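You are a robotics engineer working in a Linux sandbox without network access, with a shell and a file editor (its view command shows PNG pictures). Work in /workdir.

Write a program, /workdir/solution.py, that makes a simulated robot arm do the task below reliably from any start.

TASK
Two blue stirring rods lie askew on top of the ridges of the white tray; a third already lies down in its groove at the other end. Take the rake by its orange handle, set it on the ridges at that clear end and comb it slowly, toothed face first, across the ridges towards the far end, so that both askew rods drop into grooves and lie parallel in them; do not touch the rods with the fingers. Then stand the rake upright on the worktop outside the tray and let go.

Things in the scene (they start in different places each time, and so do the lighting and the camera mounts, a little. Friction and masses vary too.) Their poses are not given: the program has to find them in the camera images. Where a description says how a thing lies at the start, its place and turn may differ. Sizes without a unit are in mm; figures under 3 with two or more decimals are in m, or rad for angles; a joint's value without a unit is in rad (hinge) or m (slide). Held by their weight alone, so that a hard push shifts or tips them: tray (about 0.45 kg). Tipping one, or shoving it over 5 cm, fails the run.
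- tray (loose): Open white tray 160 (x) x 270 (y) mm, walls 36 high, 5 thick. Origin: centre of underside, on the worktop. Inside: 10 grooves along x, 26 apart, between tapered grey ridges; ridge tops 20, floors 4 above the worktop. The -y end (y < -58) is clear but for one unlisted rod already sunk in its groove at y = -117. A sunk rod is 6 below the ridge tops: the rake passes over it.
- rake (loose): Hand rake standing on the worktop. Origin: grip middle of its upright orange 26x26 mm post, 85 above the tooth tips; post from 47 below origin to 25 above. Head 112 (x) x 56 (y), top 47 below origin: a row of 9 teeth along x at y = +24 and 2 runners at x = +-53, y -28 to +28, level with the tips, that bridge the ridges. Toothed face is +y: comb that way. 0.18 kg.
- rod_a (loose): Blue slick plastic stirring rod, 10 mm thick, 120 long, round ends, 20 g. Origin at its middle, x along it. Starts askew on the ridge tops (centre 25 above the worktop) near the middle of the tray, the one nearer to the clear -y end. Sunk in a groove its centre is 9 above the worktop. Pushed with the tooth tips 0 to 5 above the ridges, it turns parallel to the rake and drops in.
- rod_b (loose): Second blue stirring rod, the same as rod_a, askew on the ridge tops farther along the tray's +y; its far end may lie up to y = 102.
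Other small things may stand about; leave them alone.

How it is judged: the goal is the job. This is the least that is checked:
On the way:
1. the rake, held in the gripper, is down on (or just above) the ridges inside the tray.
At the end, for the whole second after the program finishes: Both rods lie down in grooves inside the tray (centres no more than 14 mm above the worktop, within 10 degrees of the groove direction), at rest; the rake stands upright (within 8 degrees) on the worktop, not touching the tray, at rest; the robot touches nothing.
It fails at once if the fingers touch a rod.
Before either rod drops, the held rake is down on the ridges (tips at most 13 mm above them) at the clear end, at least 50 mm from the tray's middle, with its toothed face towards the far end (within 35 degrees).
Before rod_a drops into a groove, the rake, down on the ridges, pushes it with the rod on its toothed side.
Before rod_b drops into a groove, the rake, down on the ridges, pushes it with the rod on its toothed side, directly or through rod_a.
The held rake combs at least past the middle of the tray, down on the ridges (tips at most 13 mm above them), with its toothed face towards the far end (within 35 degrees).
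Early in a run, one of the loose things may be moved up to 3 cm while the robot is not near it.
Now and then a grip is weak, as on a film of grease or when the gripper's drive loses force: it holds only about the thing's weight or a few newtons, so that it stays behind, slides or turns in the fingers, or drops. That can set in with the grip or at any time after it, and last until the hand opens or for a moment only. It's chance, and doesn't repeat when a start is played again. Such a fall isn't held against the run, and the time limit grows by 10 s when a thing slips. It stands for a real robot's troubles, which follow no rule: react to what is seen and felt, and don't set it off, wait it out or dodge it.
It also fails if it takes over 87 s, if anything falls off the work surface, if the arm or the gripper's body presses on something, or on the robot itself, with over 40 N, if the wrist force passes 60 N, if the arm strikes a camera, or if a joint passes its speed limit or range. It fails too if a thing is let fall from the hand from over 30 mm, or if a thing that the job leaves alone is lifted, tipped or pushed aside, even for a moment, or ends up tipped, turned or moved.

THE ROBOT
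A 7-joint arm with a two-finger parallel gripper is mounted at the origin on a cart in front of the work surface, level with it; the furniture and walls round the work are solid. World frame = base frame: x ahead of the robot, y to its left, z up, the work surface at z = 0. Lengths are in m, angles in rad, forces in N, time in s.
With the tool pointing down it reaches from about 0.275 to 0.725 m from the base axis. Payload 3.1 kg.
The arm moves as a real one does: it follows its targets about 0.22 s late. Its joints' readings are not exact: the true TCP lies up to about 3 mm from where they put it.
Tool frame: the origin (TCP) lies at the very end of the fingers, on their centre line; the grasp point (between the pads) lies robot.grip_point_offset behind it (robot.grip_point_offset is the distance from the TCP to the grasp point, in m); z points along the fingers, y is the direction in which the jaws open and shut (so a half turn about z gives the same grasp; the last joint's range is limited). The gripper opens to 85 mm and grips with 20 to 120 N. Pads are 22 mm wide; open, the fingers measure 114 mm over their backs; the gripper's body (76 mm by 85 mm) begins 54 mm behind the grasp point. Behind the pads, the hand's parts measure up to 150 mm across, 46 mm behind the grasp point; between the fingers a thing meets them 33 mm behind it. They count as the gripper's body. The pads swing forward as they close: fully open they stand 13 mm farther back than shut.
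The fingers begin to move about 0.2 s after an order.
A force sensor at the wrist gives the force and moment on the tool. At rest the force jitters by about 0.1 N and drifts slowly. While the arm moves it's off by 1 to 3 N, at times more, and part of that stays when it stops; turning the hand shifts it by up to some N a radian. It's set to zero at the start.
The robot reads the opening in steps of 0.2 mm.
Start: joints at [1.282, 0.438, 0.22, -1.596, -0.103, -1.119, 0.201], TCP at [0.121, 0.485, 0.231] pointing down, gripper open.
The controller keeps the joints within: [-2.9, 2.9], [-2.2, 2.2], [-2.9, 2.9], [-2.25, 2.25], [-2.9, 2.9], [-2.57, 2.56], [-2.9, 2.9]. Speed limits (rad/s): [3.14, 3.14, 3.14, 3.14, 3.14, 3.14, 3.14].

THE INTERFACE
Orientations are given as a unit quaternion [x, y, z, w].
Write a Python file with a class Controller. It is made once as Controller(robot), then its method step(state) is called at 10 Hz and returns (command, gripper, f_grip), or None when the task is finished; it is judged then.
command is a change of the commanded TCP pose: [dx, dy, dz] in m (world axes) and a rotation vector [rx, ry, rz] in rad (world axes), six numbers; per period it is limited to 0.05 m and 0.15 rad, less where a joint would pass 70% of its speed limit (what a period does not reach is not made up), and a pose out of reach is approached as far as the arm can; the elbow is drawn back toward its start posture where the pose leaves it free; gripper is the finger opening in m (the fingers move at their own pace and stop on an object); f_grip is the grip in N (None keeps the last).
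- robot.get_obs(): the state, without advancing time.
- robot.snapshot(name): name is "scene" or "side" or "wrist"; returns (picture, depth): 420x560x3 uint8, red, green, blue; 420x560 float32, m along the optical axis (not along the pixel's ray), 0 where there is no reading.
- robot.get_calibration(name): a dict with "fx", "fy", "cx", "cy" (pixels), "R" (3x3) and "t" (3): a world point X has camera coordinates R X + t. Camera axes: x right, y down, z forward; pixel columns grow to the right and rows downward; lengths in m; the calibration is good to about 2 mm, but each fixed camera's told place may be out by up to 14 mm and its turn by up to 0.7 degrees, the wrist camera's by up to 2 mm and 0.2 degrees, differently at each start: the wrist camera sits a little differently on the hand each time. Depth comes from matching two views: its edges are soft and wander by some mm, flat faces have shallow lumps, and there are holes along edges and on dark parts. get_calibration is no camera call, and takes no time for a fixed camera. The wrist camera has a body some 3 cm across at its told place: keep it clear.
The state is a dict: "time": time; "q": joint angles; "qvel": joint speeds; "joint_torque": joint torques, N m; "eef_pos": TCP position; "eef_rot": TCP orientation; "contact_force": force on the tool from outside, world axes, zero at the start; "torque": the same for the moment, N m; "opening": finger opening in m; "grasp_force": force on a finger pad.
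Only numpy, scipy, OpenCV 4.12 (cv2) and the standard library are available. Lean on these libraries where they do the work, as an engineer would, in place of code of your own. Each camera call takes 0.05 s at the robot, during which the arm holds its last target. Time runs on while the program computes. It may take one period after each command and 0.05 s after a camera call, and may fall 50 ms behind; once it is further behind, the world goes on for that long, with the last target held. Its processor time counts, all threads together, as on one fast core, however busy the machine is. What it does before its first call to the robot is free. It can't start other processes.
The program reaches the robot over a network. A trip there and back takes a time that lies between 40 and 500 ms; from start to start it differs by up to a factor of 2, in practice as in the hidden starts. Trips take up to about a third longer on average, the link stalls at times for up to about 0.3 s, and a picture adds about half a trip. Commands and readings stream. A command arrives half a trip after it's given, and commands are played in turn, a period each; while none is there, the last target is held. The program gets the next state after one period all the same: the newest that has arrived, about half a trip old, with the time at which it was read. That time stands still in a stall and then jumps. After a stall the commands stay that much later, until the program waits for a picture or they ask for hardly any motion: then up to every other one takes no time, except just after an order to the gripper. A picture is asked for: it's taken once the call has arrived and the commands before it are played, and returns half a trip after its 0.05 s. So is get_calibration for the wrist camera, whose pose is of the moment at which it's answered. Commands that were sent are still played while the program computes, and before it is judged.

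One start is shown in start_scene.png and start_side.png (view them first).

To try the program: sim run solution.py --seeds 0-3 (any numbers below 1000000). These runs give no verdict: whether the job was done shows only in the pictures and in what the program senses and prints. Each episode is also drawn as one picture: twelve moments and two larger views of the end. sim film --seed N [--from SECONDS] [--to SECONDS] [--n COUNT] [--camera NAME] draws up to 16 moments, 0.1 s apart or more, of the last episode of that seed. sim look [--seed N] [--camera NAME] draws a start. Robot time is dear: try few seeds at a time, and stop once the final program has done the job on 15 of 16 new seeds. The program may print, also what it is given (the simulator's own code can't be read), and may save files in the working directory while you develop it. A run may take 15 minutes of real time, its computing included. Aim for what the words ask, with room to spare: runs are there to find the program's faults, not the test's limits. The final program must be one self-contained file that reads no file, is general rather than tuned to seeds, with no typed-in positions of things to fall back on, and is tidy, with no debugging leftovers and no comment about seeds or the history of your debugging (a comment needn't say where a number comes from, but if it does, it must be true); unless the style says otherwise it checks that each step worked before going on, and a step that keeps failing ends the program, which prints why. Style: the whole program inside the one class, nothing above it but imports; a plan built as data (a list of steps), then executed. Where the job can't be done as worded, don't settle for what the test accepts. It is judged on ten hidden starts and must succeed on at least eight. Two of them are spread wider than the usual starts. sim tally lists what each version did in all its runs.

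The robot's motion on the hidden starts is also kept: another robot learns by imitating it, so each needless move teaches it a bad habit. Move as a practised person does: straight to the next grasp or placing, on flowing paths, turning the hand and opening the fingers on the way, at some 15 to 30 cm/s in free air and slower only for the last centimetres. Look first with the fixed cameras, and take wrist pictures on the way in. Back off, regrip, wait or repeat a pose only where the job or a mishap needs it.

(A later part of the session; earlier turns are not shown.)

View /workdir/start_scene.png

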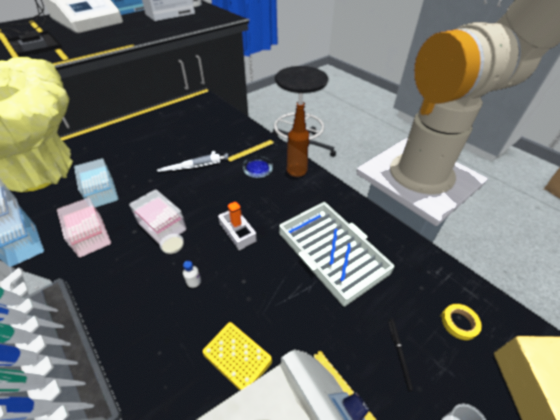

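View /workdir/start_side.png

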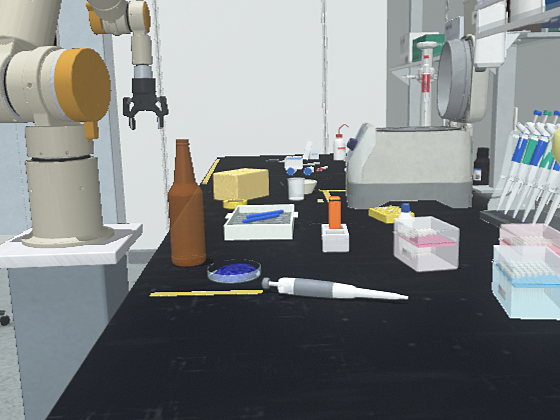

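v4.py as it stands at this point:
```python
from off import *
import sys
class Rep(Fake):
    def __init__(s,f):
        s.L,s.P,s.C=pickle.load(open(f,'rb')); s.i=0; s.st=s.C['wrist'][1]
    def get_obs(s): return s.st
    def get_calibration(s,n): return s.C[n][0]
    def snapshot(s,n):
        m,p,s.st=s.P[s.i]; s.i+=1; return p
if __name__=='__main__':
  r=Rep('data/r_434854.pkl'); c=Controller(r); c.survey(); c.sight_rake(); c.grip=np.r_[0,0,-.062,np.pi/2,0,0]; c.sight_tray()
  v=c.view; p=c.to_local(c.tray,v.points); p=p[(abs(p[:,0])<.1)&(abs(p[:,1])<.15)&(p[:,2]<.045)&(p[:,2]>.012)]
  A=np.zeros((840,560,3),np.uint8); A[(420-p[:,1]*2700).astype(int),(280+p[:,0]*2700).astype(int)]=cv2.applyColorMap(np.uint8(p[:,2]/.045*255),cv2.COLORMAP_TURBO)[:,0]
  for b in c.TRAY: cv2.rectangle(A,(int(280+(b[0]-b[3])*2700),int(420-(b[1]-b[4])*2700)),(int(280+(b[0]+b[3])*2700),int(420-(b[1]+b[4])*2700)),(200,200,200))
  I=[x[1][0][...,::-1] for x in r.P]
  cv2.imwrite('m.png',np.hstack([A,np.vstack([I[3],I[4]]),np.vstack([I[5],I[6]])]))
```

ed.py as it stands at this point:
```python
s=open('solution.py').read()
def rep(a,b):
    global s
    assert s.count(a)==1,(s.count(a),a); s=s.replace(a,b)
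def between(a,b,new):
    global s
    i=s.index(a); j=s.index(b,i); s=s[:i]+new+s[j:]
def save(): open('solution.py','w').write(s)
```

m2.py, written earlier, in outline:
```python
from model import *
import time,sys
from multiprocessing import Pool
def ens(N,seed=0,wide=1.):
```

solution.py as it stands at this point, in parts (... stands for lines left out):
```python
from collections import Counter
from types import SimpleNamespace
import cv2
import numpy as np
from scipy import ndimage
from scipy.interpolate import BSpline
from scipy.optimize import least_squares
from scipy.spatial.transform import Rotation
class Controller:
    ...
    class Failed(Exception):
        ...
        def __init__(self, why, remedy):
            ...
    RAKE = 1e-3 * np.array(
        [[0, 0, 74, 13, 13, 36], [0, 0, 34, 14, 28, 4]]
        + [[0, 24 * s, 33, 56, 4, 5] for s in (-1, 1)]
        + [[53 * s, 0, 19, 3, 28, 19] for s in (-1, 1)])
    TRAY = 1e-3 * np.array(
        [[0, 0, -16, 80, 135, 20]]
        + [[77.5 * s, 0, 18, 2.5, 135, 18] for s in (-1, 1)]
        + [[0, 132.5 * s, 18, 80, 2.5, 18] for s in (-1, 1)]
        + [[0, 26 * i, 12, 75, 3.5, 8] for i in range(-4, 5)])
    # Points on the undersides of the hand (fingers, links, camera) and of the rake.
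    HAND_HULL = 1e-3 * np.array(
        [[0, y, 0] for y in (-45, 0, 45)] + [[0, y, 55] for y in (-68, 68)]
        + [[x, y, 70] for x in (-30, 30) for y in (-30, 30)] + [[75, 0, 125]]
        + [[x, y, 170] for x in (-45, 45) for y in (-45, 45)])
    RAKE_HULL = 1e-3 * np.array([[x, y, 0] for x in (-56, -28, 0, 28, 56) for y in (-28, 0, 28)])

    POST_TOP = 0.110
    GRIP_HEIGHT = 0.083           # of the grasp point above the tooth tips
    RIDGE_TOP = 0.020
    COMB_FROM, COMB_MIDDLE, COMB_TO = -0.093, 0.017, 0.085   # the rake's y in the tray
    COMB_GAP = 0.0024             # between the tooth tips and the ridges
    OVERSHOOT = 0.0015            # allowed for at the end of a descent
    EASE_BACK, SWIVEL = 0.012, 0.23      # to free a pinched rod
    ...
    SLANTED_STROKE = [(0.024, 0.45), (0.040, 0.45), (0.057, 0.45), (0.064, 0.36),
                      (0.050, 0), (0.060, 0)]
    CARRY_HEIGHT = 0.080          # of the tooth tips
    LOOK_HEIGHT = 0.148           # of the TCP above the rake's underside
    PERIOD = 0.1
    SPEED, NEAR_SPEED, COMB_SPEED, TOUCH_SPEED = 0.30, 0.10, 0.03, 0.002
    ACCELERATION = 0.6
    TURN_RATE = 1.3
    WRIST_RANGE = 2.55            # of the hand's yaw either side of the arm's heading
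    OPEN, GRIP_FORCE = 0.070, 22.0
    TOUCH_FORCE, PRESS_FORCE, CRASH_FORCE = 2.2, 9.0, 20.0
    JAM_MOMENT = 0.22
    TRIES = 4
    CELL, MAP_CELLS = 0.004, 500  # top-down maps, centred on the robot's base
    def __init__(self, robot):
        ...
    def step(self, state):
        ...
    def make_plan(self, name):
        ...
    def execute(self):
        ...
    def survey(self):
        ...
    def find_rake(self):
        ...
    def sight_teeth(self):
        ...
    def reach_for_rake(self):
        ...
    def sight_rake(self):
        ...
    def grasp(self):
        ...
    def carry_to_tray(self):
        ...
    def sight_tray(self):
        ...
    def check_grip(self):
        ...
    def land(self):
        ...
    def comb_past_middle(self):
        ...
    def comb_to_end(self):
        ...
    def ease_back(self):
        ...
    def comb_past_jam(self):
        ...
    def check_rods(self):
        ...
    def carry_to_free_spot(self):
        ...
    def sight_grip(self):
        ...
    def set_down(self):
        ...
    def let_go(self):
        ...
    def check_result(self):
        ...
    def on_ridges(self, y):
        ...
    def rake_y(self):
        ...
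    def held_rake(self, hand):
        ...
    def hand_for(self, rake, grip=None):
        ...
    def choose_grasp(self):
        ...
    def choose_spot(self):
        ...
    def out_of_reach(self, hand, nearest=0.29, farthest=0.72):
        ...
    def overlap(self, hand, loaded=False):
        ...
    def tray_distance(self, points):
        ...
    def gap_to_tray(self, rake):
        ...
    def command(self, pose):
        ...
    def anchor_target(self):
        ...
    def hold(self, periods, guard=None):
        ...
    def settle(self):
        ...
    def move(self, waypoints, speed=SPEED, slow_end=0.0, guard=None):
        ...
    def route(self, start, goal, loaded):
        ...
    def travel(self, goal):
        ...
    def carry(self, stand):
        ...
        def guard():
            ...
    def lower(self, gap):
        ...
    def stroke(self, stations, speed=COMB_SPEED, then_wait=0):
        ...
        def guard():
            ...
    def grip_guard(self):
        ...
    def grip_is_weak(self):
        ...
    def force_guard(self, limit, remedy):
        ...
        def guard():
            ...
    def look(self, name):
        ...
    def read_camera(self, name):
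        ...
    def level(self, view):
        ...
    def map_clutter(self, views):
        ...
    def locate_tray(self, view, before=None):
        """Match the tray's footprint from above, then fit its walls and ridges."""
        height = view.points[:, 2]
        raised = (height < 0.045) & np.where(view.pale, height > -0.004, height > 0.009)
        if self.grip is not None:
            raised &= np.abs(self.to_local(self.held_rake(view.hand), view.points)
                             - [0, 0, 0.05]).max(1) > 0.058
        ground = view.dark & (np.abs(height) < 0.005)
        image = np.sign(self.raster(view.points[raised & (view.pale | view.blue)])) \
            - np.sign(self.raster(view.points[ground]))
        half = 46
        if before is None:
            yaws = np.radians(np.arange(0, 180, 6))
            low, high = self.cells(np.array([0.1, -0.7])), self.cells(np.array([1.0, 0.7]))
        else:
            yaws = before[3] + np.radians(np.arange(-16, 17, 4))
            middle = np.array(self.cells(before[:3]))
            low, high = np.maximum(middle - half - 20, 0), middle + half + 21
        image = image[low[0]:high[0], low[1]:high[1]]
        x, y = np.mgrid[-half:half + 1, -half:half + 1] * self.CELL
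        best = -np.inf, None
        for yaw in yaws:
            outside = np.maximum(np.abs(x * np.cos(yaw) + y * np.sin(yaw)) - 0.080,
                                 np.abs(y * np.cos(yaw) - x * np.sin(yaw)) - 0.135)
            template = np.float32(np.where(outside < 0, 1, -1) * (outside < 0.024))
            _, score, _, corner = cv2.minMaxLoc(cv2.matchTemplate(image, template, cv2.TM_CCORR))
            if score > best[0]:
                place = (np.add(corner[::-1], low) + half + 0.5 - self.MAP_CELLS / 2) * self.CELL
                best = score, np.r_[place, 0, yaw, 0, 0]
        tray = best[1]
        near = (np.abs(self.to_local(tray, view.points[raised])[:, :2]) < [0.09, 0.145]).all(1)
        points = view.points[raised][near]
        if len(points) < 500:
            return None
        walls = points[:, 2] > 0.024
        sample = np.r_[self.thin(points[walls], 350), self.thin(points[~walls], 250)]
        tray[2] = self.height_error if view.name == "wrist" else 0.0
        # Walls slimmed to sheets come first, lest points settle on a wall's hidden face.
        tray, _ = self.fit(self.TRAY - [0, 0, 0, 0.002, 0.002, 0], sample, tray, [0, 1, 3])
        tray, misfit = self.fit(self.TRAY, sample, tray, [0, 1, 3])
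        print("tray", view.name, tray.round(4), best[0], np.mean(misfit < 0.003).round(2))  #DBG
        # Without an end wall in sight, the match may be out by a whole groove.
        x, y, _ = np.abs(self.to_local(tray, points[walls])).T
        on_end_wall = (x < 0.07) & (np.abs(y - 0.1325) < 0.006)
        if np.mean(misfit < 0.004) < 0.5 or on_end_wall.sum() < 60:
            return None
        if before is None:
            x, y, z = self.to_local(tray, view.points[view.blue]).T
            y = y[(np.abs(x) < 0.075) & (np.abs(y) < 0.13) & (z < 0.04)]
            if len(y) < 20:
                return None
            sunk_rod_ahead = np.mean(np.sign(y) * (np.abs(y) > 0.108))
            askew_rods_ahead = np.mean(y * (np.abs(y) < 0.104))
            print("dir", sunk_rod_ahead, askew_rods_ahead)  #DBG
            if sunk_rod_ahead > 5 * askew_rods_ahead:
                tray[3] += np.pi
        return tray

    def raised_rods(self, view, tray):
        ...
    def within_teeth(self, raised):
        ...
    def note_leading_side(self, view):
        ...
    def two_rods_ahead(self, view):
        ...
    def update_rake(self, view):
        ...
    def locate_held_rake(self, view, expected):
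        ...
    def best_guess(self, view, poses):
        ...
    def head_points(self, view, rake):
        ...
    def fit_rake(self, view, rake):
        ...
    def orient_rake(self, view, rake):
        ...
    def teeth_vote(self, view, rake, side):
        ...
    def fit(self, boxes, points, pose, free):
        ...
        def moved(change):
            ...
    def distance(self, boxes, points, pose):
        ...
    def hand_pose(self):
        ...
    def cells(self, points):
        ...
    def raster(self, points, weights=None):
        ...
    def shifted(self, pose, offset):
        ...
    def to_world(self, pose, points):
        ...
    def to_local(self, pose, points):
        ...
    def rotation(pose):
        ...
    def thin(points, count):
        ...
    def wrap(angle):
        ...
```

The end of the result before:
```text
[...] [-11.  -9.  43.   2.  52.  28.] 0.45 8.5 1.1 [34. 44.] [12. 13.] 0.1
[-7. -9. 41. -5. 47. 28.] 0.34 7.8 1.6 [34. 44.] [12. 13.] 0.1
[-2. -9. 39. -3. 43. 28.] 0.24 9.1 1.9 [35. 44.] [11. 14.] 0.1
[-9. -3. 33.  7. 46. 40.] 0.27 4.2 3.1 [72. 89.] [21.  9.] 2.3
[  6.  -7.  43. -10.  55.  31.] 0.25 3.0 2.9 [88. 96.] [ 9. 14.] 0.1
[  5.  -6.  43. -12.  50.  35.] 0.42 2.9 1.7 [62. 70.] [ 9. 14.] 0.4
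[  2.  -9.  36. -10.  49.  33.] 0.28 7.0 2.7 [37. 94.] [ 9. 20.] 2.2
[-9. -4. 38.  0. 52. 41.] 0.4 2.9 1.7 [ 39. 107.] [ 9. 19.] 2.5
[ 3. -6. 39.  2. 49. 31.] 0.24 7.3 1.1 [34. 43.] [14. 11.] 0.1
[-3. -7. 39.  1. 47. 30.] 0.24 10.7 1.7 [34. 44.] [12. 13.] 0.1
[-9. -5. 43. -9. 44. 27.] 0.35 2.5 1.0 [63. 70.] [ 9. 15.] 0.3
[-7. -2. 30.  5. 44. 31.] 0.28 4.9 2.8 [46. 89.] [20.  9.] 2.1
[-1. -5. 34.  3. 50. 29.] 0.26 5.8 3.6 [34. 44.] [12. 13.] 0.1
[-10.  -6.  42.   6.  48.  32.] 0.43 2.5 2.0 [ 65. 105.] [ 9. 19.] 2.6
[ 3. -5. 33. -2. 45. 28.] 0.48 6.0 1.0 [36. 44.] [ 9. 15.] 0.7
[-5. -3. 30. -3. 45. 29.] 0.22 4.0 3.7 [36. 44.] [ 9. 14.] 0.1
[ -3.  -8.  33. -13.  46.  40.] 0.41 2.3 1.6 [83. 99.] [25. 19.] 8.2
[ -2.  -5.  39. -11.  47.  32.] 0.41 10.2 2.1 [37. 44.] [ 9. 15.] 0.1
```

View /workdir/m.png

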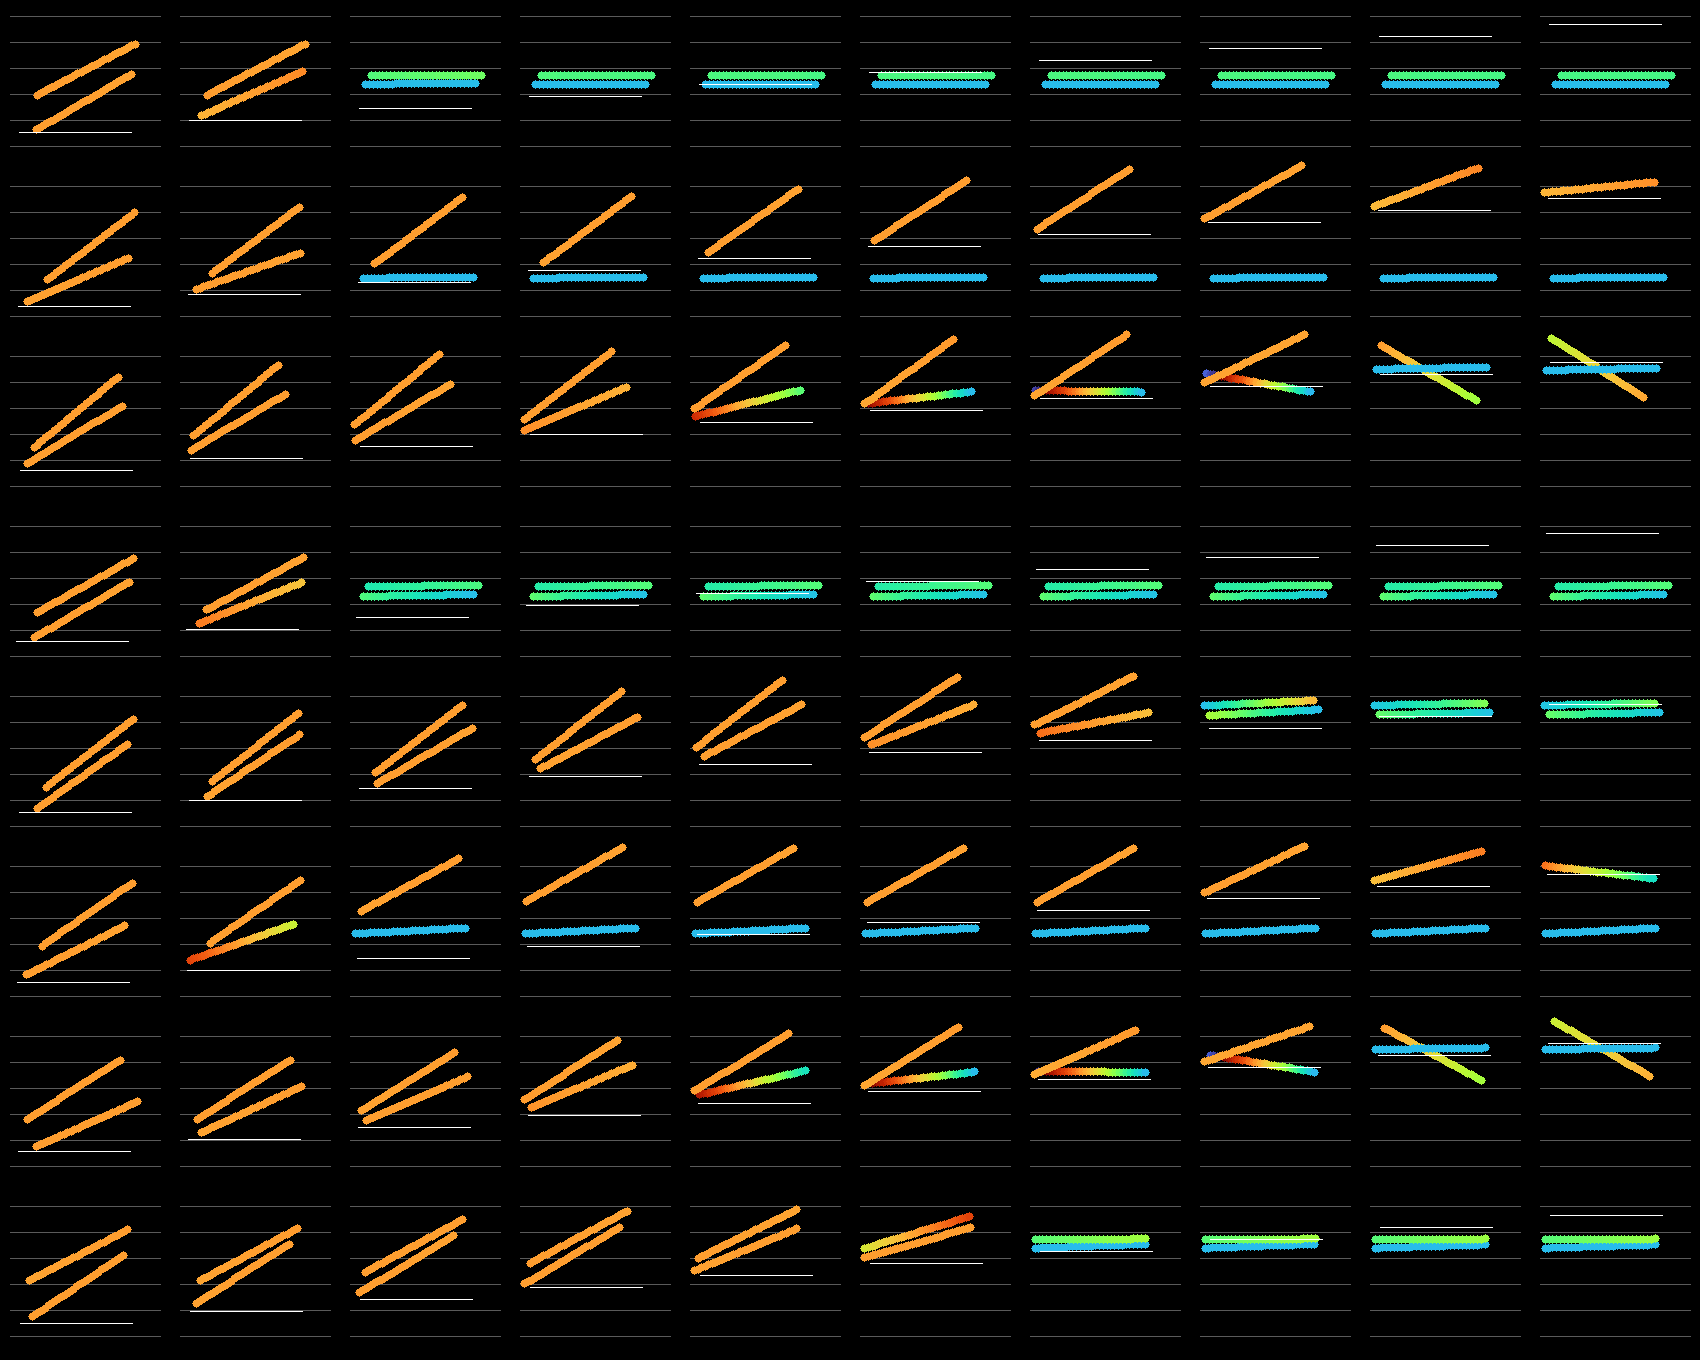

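```bash
cd /workdir && cat > t3.py <<'EOF'
from v4 import *
import io,contextlib
ids='434854 466572 453320 438394 468405 475498 461770 465605 493081 453507 468449 443768 437766 451911 464529'.split()
def prep(k):
    r=Rep('data/r_%s.pkl'%k); c=Controller(r); c.survey(); t0=c.tray.copy()
    ts=[s['time'] for n,s,_,_ in r.L if n in('check_grip','land','sight_tray')]
    tl=[s['time'] for n,s,_,_ in r.L if n=='land'][0]
    i=max(i for i,p in enumerate(r.P) if p[0]=='wrist' and p[2]['time']<tl+1.0)
    r.i=i; v=c.look('wrist'); h=v.hand
    q=np.round(c.wrap(t0[3]-h[3])/(np.pi/2))*np.pi/2
    c.grip=np.r_[0,0,-.063,q,0,0]
    return r,c,v,t0,q,i
if __name__=='__main__':
  T=[]
  for k in ids:
    with contextlib.redirect_stdout(io.StringIO()):
      r,c,v,t0,q,i=prep(k); t=c.locate_tray(v,t0)
      ys=[]
      for j,p in enumerate(r.P):
        if p[0]=='scene' and j>i: r.i=j; s=c.locate_tray(c.look('scene'),t0); ys.append(None if s is None else round(c.wrap(s[3]-t0[3]),3))
    print(k,round(q,2),None if t is None else (c.to_local(t0,t[:3]).round(4),round(c.wrap(t[3]-t0[3]),3)),ys)
    if k in('437766','464529','443768','451911'):
      p=c.to_local(t,v.points); p=p[(abs(p[:,0])<.1)&(abs(p[:,1])<.15)&(p[:,2]<.045)&(p[:,2]>.012)]
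      A=np.zeros((840,560,3),np.uint8); A[(420-p[:,1]*2700).astype(int),(280+p[:,0]*2700).astype(int)]=cv2.applyColorMap(np.uint8(p[:,2]/.045*255),cv2.COLORMAP_TURBO)[:,0]
      for b in c.TRAY: cv2.rectangle(A,(int(280+(b[0]-b[3])*2700),int(420-(b[1]-b[4])*2700)),(int(280+(b[0]+b[3])*2700),int(420-(b[1]+b[4])*2700)),(200,200,200))
      T.append(np.vstack([A,r.P[i][1][0][...,::-1]]))
  cv2.imwrite('m.png',np.hstack(T))
EOF
python3 t3.py
```

View /workdir/m.png

```text
434854 -0.0 (array([-0.0014,  0.0124,  0.    ]), np.float64(0.023)) [np.float64(-0.012), np.float64(-0.003)]
466572 -0.0 (array([-0.0022,  0.0116,  0.    ]), np.float64(0.004)) [np.float64(0.007), np.float64(-0.009)]
453320 0.0 (array([ 0.0056, -0.0001,  0.    ]), np.float64(0.007)) [np.float64(0.03), np.float64(0.069)]
Traceback (most recent call last):
  File "/workdir/t3.py", line 17, in <module>
    r,c,v,t0,q,i=prep(k); t=c.locate_tray(v,t0)
                 ~~~~^^^
  File "/workdir/t3.py", line 7, in prep
    tl=[s['time'] for n,s,_,_ in r.L if n=='land'][0]
       ~~~~~~~~~~~~~~~~~~~~~~~~~~~~~~~~~~~~~~~~~~~^^^
IndexError: list index out of range
```

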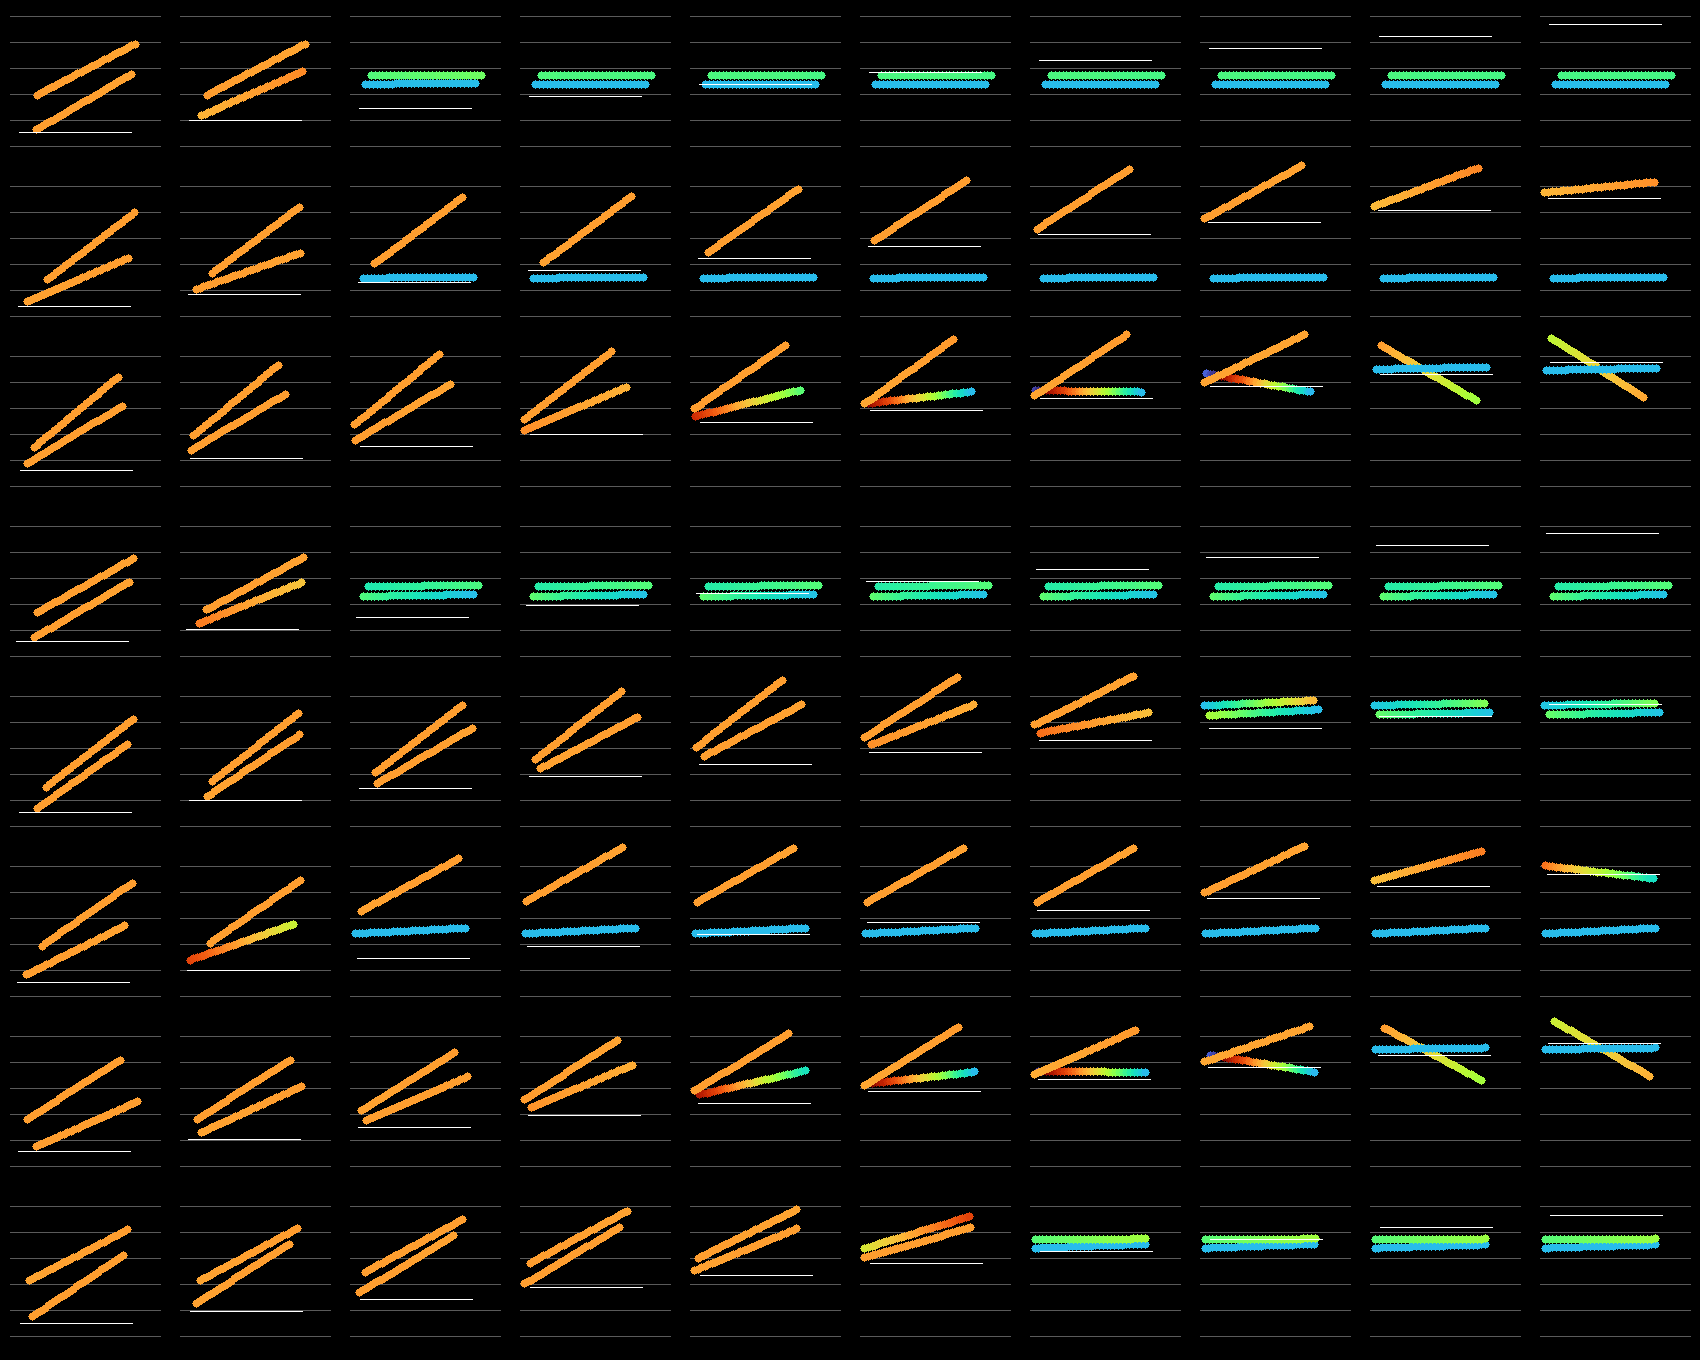

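```bash
cd /workdir && sed -i "s/if n=='land'\]/if n.startswith(('land','comb','touch','set_d','lower'))]/" t3.py && python3 t3.py
```

View /workdir/m.png

```text
434854 -0.0 (array([-0.0014,  0.0124,  0.    ]), np.float64(0.023)) [np.float64(-0.012), np.float64(-0.003)]
466572 -0.0 (array([-0.0022,  0.0116,  0.    ]), np.float64(0.004)) [np.float64(0.007), np.float64(-0.009)]
453320 0.0 (array([ 0.0056, -0.0001,  0.    ]), np.float64(0.007)) [np.float64(0.03), np.float64(0.069)]
438394 1.57 (array([-0.0021, -0.0026,  0.    ]), np.float64(0.021)) [np.float64(0.002)]
468405 0.0 (array([0.0025, 0.005 , 0.    ]), np.float64(-0.008)) [np.float64(-0.003)]
475498 1.57 (array([-0.0155, -0.0006,  0.    ]), np.float64(0.003)) [np.float64(-0.014)]
461770 1.57 (array([-0.0094,  0.0011,  0.    ]), np.float64(0.011)) [np.float64(-0.022)]
465605 -0.0 (array([ 0.0045, -0.0038,  0.    ]), np.float64(0.002)) [np.float64(-0.017), np.float64(0.004)]
493081 0.0 (array([-0.0048, -0.002 ,  0.    ]), np.float64(0.002)) [np.float64(-0.004), np.float64(0.004), np.float64(-0.004), np.float64(-0.011)]
453507 -0.0 (array([0.0106, 0.0021, 0.    ]), np.float64(-0.01)) [np.float64(-0.022), np.float64(-0.032)]
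468449 -0.0 (array([0.0046, 0.0007, 0.    ]), np.float64(0.017)) [np.float64(-0.018), np.float64(-0.009)]
443768 1.57 (array([-0.005 ,  0.0109,  0.    ]), np.float64(0.033)) [np.float64(0.004)]
437766 1.57 (array([ 0.0113, -0.0045,  0.    ]), np.float64(-0.033)) [np.float64(0.009), np.float64(0.016)]
451911 -0.0 (array([ 0.011 , -0.0057,  0.    ]), np.float64(0.009)) [np.float64(0.019), np.float64(-0.001)]
464529 1.57 (array([-0.0072,  0.0039,  0.    ]), np.float64(0.053)) [np.float64(0.006), np.float64(0.007)]
```

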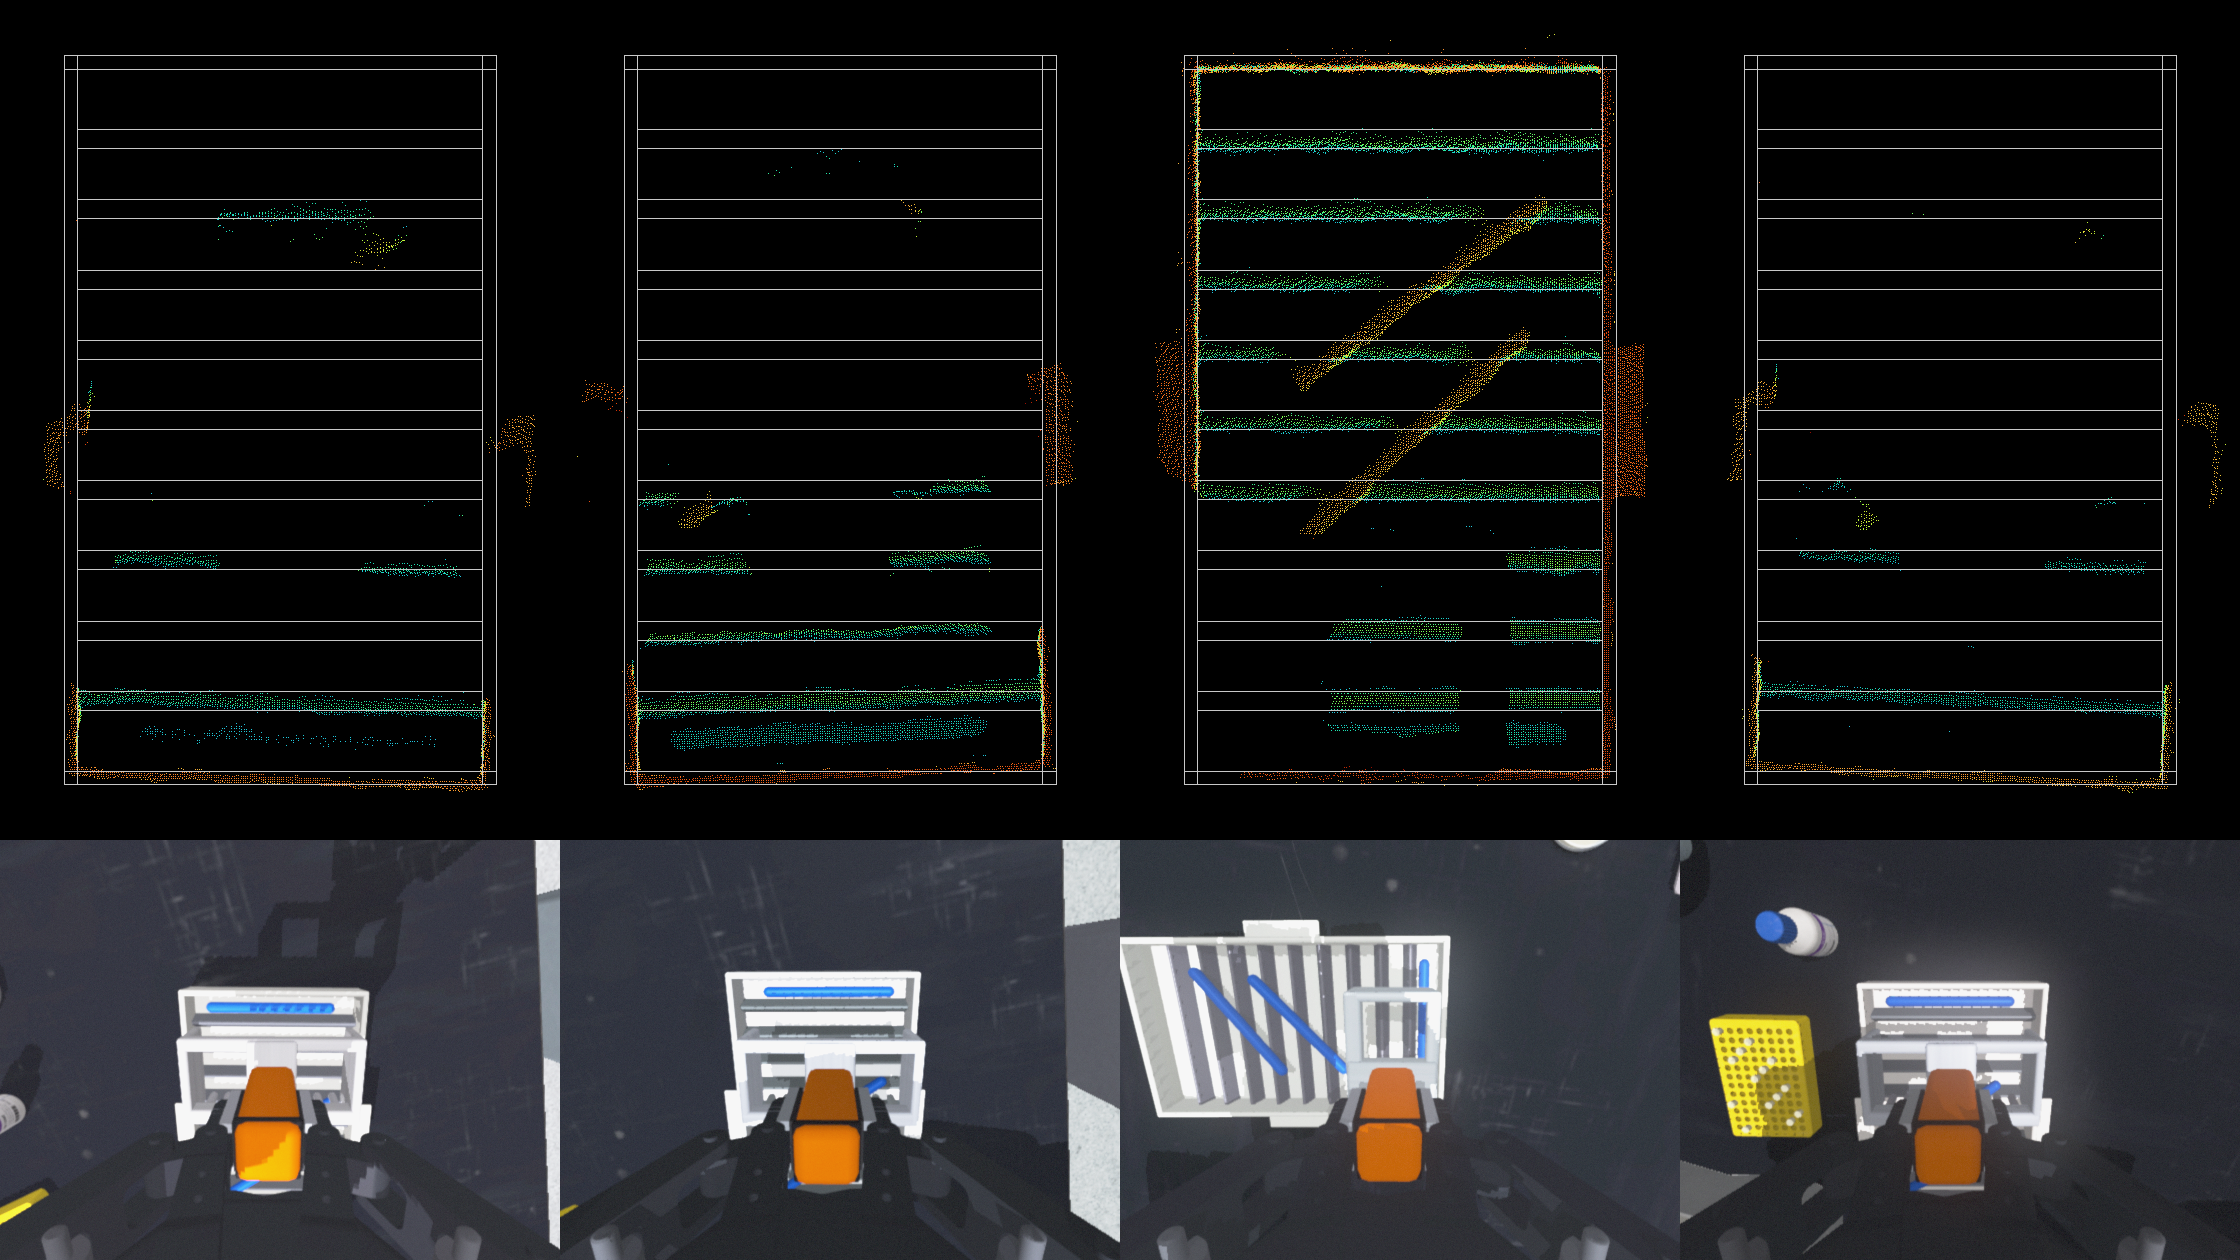

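```bash
cd /workdir && cat > e21.py <<'EOF'
from ed import *
rep('''        + [[0, 26 * i, 12, 75, 3.5, 8] for i in range(-4, 5)])
''','''        + [[85 * s, 0, 34, 6, 28, 2] for s in (-1, 1)]
        + [[0, 26 * i, 12, 75, 2.5, 8] for i in range(-4, 5)])
''')
rep("< [0.09, 0.145]).all(1)","< [0.098, 0.145]).all(1)")
save()
EOF
python3 e21.py; python3 t3.py | sed 's/np.float64//g'
```

View /workdir/m.png

```text
434854 -0.0 (array([-0.002 ,  0.0112,  0.    ]), (0.012)) [(-0.015), (-0.006)]
466572 -0.0 (array([-0.0028,  0.0122,  0.    ]), (-0.001)) [(-0.011), (-0.002)]
453320 0.0 (array([ 0.0048, -0.0004,  0.    ]), (0.002)) [(0.005), (0.065)]
438394 1.57 (array([ 0.0008, -0.0051,  0.    ]), (-0.006)) [(-0.005)]
468405 0.0 (array([0.   , 0.004, 0.   ]), (0.011)) [(-0.0)]
475498 1.57 (array([-0.0141, -0.0008,  0.    ]), (0.002)) [(0.0)]
461770 1.57 (array([-0.0053, -0.    ,  0.    ]), (-0.013)) [(-0.025)]
465605 0.0 (array([ 0.0041, -0.0045,  0.    ]), (-0.007)) [(-0.017), (-0.015)]
493081 0.0 (array([-0.005 , -0.0025,  0.    ]), (0.0)) [(0.001), (-0.006), (-0.002), (0.002)]
453507 -0.0 (array([0.009 , 0.0016, 0.    ]), (0.014)) [(-0.011), (-0.007)]
468449 -0.0 (array([ 0.0024, -0.0001,  0.    ]), (0.004)) [(0.002), (0.01)]
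443768 1.57 (array([-0.0005,  0.0114,  0.    ]), (0.005)) [(-0.006)]
437766 1.57 (array([ 0.0061, -0.0048,  0.    ]), (0.013)) [(0.004), (0.011)]
451911 -0.0 (array([ 0.0107, -0.0059,  0.    ]), (0.008)) [(-0.002), (-0.007)]
464529 1.57 (array([0.0006, 0.0004, 0.    ]), (0.004)) [(0.0), (0.002)]
```

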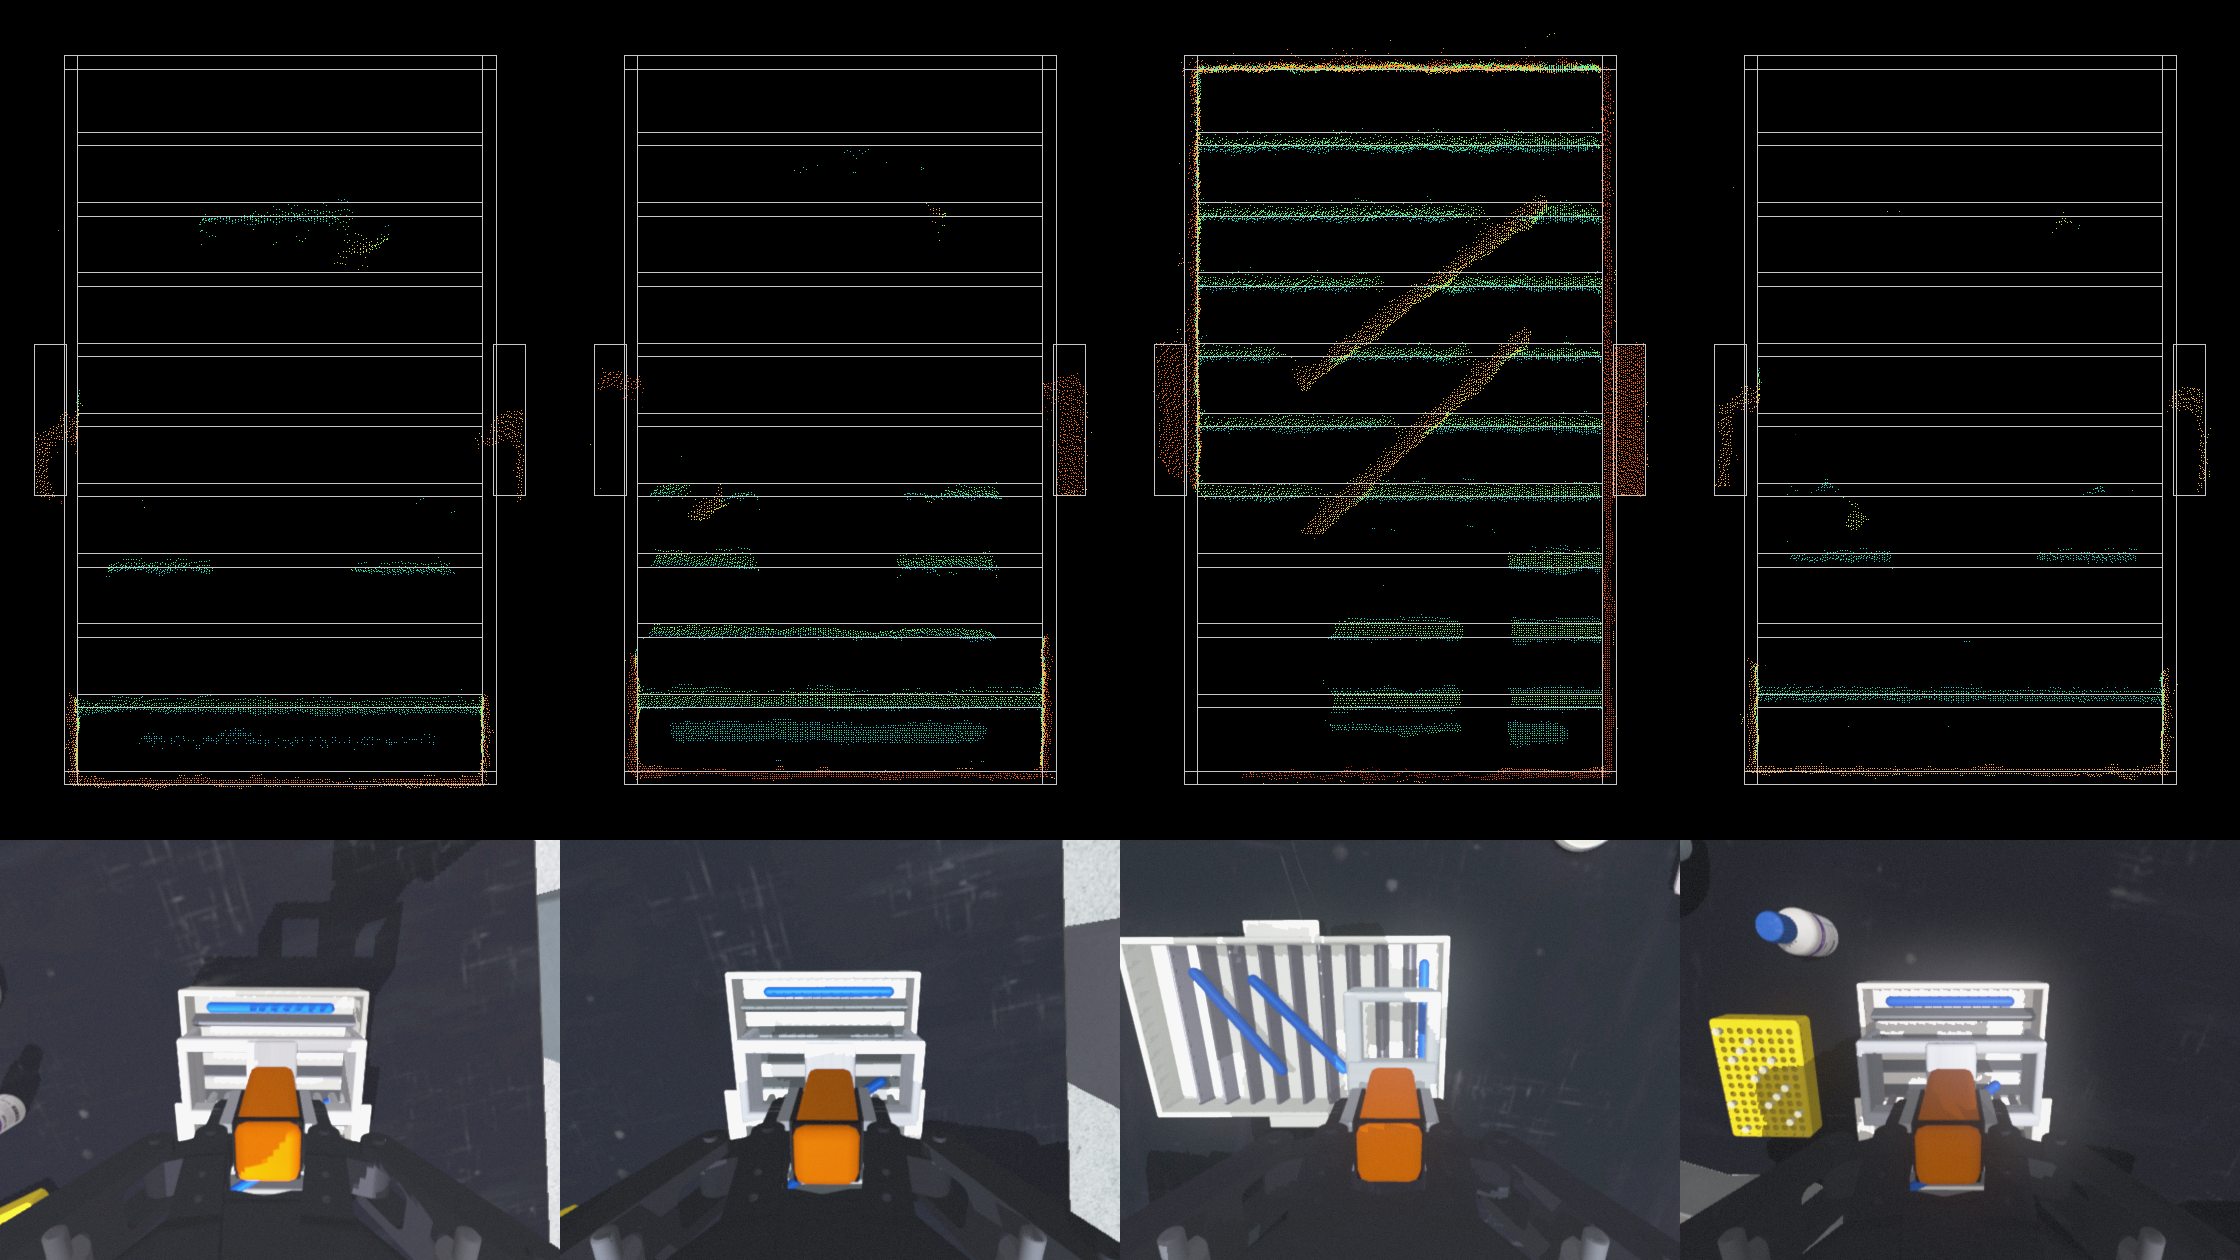

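```bash
cd /workdir && cat > m5.py <<'EOF'
from m2 import *
def job(a,N=900):
    x,t0,t1,sp=a
    lim=lambda t:75-6-56*np.cos(t)-28*abs(np.sin(t))
    st=np.array([(-75,max(x,-lim(t0)),t0),(-45,max(x,-lim(t0)),t0),(-15,max(x,-lim(t1)),t1),(20,x,0),(85,x,0)],float); st[:,:2]*=1e-3
    S,mu,roll,gap,e,et=ens(N,5)
    d=np.r_[0,np.cumsum(np.hypot(*np.diff(st[:,:2],axis=0).T))]/sp
    st[0,0]=-.085
    path=lambda t,p,u:(np.interp(t,d,st[:,1])+e[0],np.interp(t,d,st[:,0])+e[1],np.interp(t,d,st[:,2])+et)
    p,u,fm,log=run(S,path,d[-1]+.5,mu,roll,gap)
    gr=np.floor(p[1]/.026); same=(gr[0]==gr[1])&(p[2].max(0)<.019); A=S[:,2]>.61; B=S[:,5]>.56
    return '%-26s same %.3f jam %.3f | '%(a,same.mean(),(fm>1.3).mean())+' '.join('%.3f'%same[m].mean() for m in(~A&~B,A&~B,~A&B,A&B))+' | gap '+' '.join('%.3f/%.3f'%(same[m].mean(),(fm>1.3)[m].mean()) for m in (gap<.002,(gap>.002)&(gap<.003),gap>.003))
L=[(x,0,0,.03) for x in(0,-5,-8,-11,-13)]+[(-11,a,b,.03) for a,b in((-.08,-.08),(-.16,-.16),(-.16,0),(0,-.16),(.1,.1),(.2,.2),(.3,.3),(-.1,.15),(.15,-.1),(-.1,.3))]+[(-11,-.05,-.05,s) for s in(.02,.03,.045,.06,.08)]
for r in Pool(4).imap(job,L): print(r,flush=True)
EOF
time OMP_NUM_THREADS=1 python3 m5.py
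```

```text
(0, 0, 0, 0.03)            same 0.092 jam 0.167 | 0.073 0.189 0.013 0.125 | gap 0.143/0.140 0.093/0.129 0.028/0.250
(-5, 0, 0, 0.03)           same 0.053 jam 0.066 | 0.065 0.151 0.010 0.041 | gap 0.067/0.064 0.051/0.072 0.040/0.060
(-8, 0, 0, 0.03)           same 0.048 jam 0.054 | 0.073 0.132 0.020 0.022 | gap 0.070/0.064 0.045/0.060 0.024/0.036
(-11, 0, 0, 0.03)          same 0.034 jam 0.040 | 0.049 0.101 0.007 0.022 | gap 0.051/0.054 0.027/0.048 0.024/0.012
(-13, 0, 0, 0.03)          same 0.048 jam 0.032 | 0.057 0.145 0.013 0.028 | gap 0.086/0.038 0.036/0.033 0.016/0.024
(-11, -0.08, -0.08, 0.03)  same 0.027 jam 0.048 | 0.041 0.063 0.010 0.019 | gap 0.045/0.073 0.024/0.042 0.008/0.024
(-11, -0.16, -0.16, 0.03)  same 0.031 jam 0.079 | 0.024 0.107 0.010 0.016 | gap 0.041/0.115 0.036/0.057 0.012/0.063
(-11, -0.16, 0, 0.03)      same 0.052 jam 0.074 | 0.049 0.170 0.007 0.038 | gap 0.076/0.089 0.054/0.078 0.020/0.052
(-11, 0, -0.16, 0.03)      same 0.040 jam 0.052 | 0.065 0.101 0.003 0.034 | gap 0.061/0.076 0.033/0.054 0.024/0.020
(-11, 0.1, 0.1, 0.03)      same 0.049 jam 0.162 | 0.057 0.145 0.020 0.025 | gap 0.054/0.166 0.051/0.156 0.040/0.167
(-11, 0.2, 0.2, 0.03)      same 0.052 jam 0.400 | 0.106 0.132 0.020 0.022 | gap 0.048/0.363 0.051/0.374 0.060/0.480
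(-11, 0.3, 0.3, 0.03)      same 0.043 jam 0.444 | 0.106 0.107 0.013 0.016 | gap 0.045/0.424 0.033/0.434 0.056/0.484
(-11, -0.1, 0.15, 0.03)    same 0.054 jam 0.161 | 0.057 0.157 0.010 0.044 | gap 0.080/0.127 0.051/0.186 0.028/0.171
(-11, 0.15, -0.1, 0.03)    same 0.047 jam 0.131 | 0.106 0.119 0.010 0.022 | gap 0.051/0.153 0.042/0.123 0.048/0.115
(-11, -0.1, 0.3, 0.03)     same 0.070 jam 0.346 | 0.049 0.239 0.010 0.050 | gap 0.076/0.338 0.072/0.323 0.060/0.385
(-11, -0.05, -0.05, 0.02)  same 0.032 jam 0.032 | 0.041 0.094 0.010 0.019 | gap 0.038/0.032 0.042/0.054 0.012/0.004
(-11, -0.05, -0.05, 0.03)  same 0.038 jam 0.030 | 0.073 0.101 0.003 0.025 | gap 0.054/0.045 0.036/0.027 0.020/0.016
(-11, -0.05, -0.05, 0.045) same 0.032 jam 0.051 | 0.041 0.126 0.003 0.009 | gap 0.054/0.070 0.024/0.051 0.016/0.028
(-11, -0.05, -0.05, 0.06)  same 0.032 jam 0.063 | 0.033 0.138 0.000 0.009 | gap 0.029/0.102 0.039/0.051 0.028/0.032
(-11, -0.05, -0.05, 0.08)  same 0.032 jam 0.164 | 0.016 0.138 0.003 0.013 | gap 0.032/0.191 0.033/0.189 0.032/0.099

real	1m43.354s
user	5m20.015s
sys	1m16.592s
```

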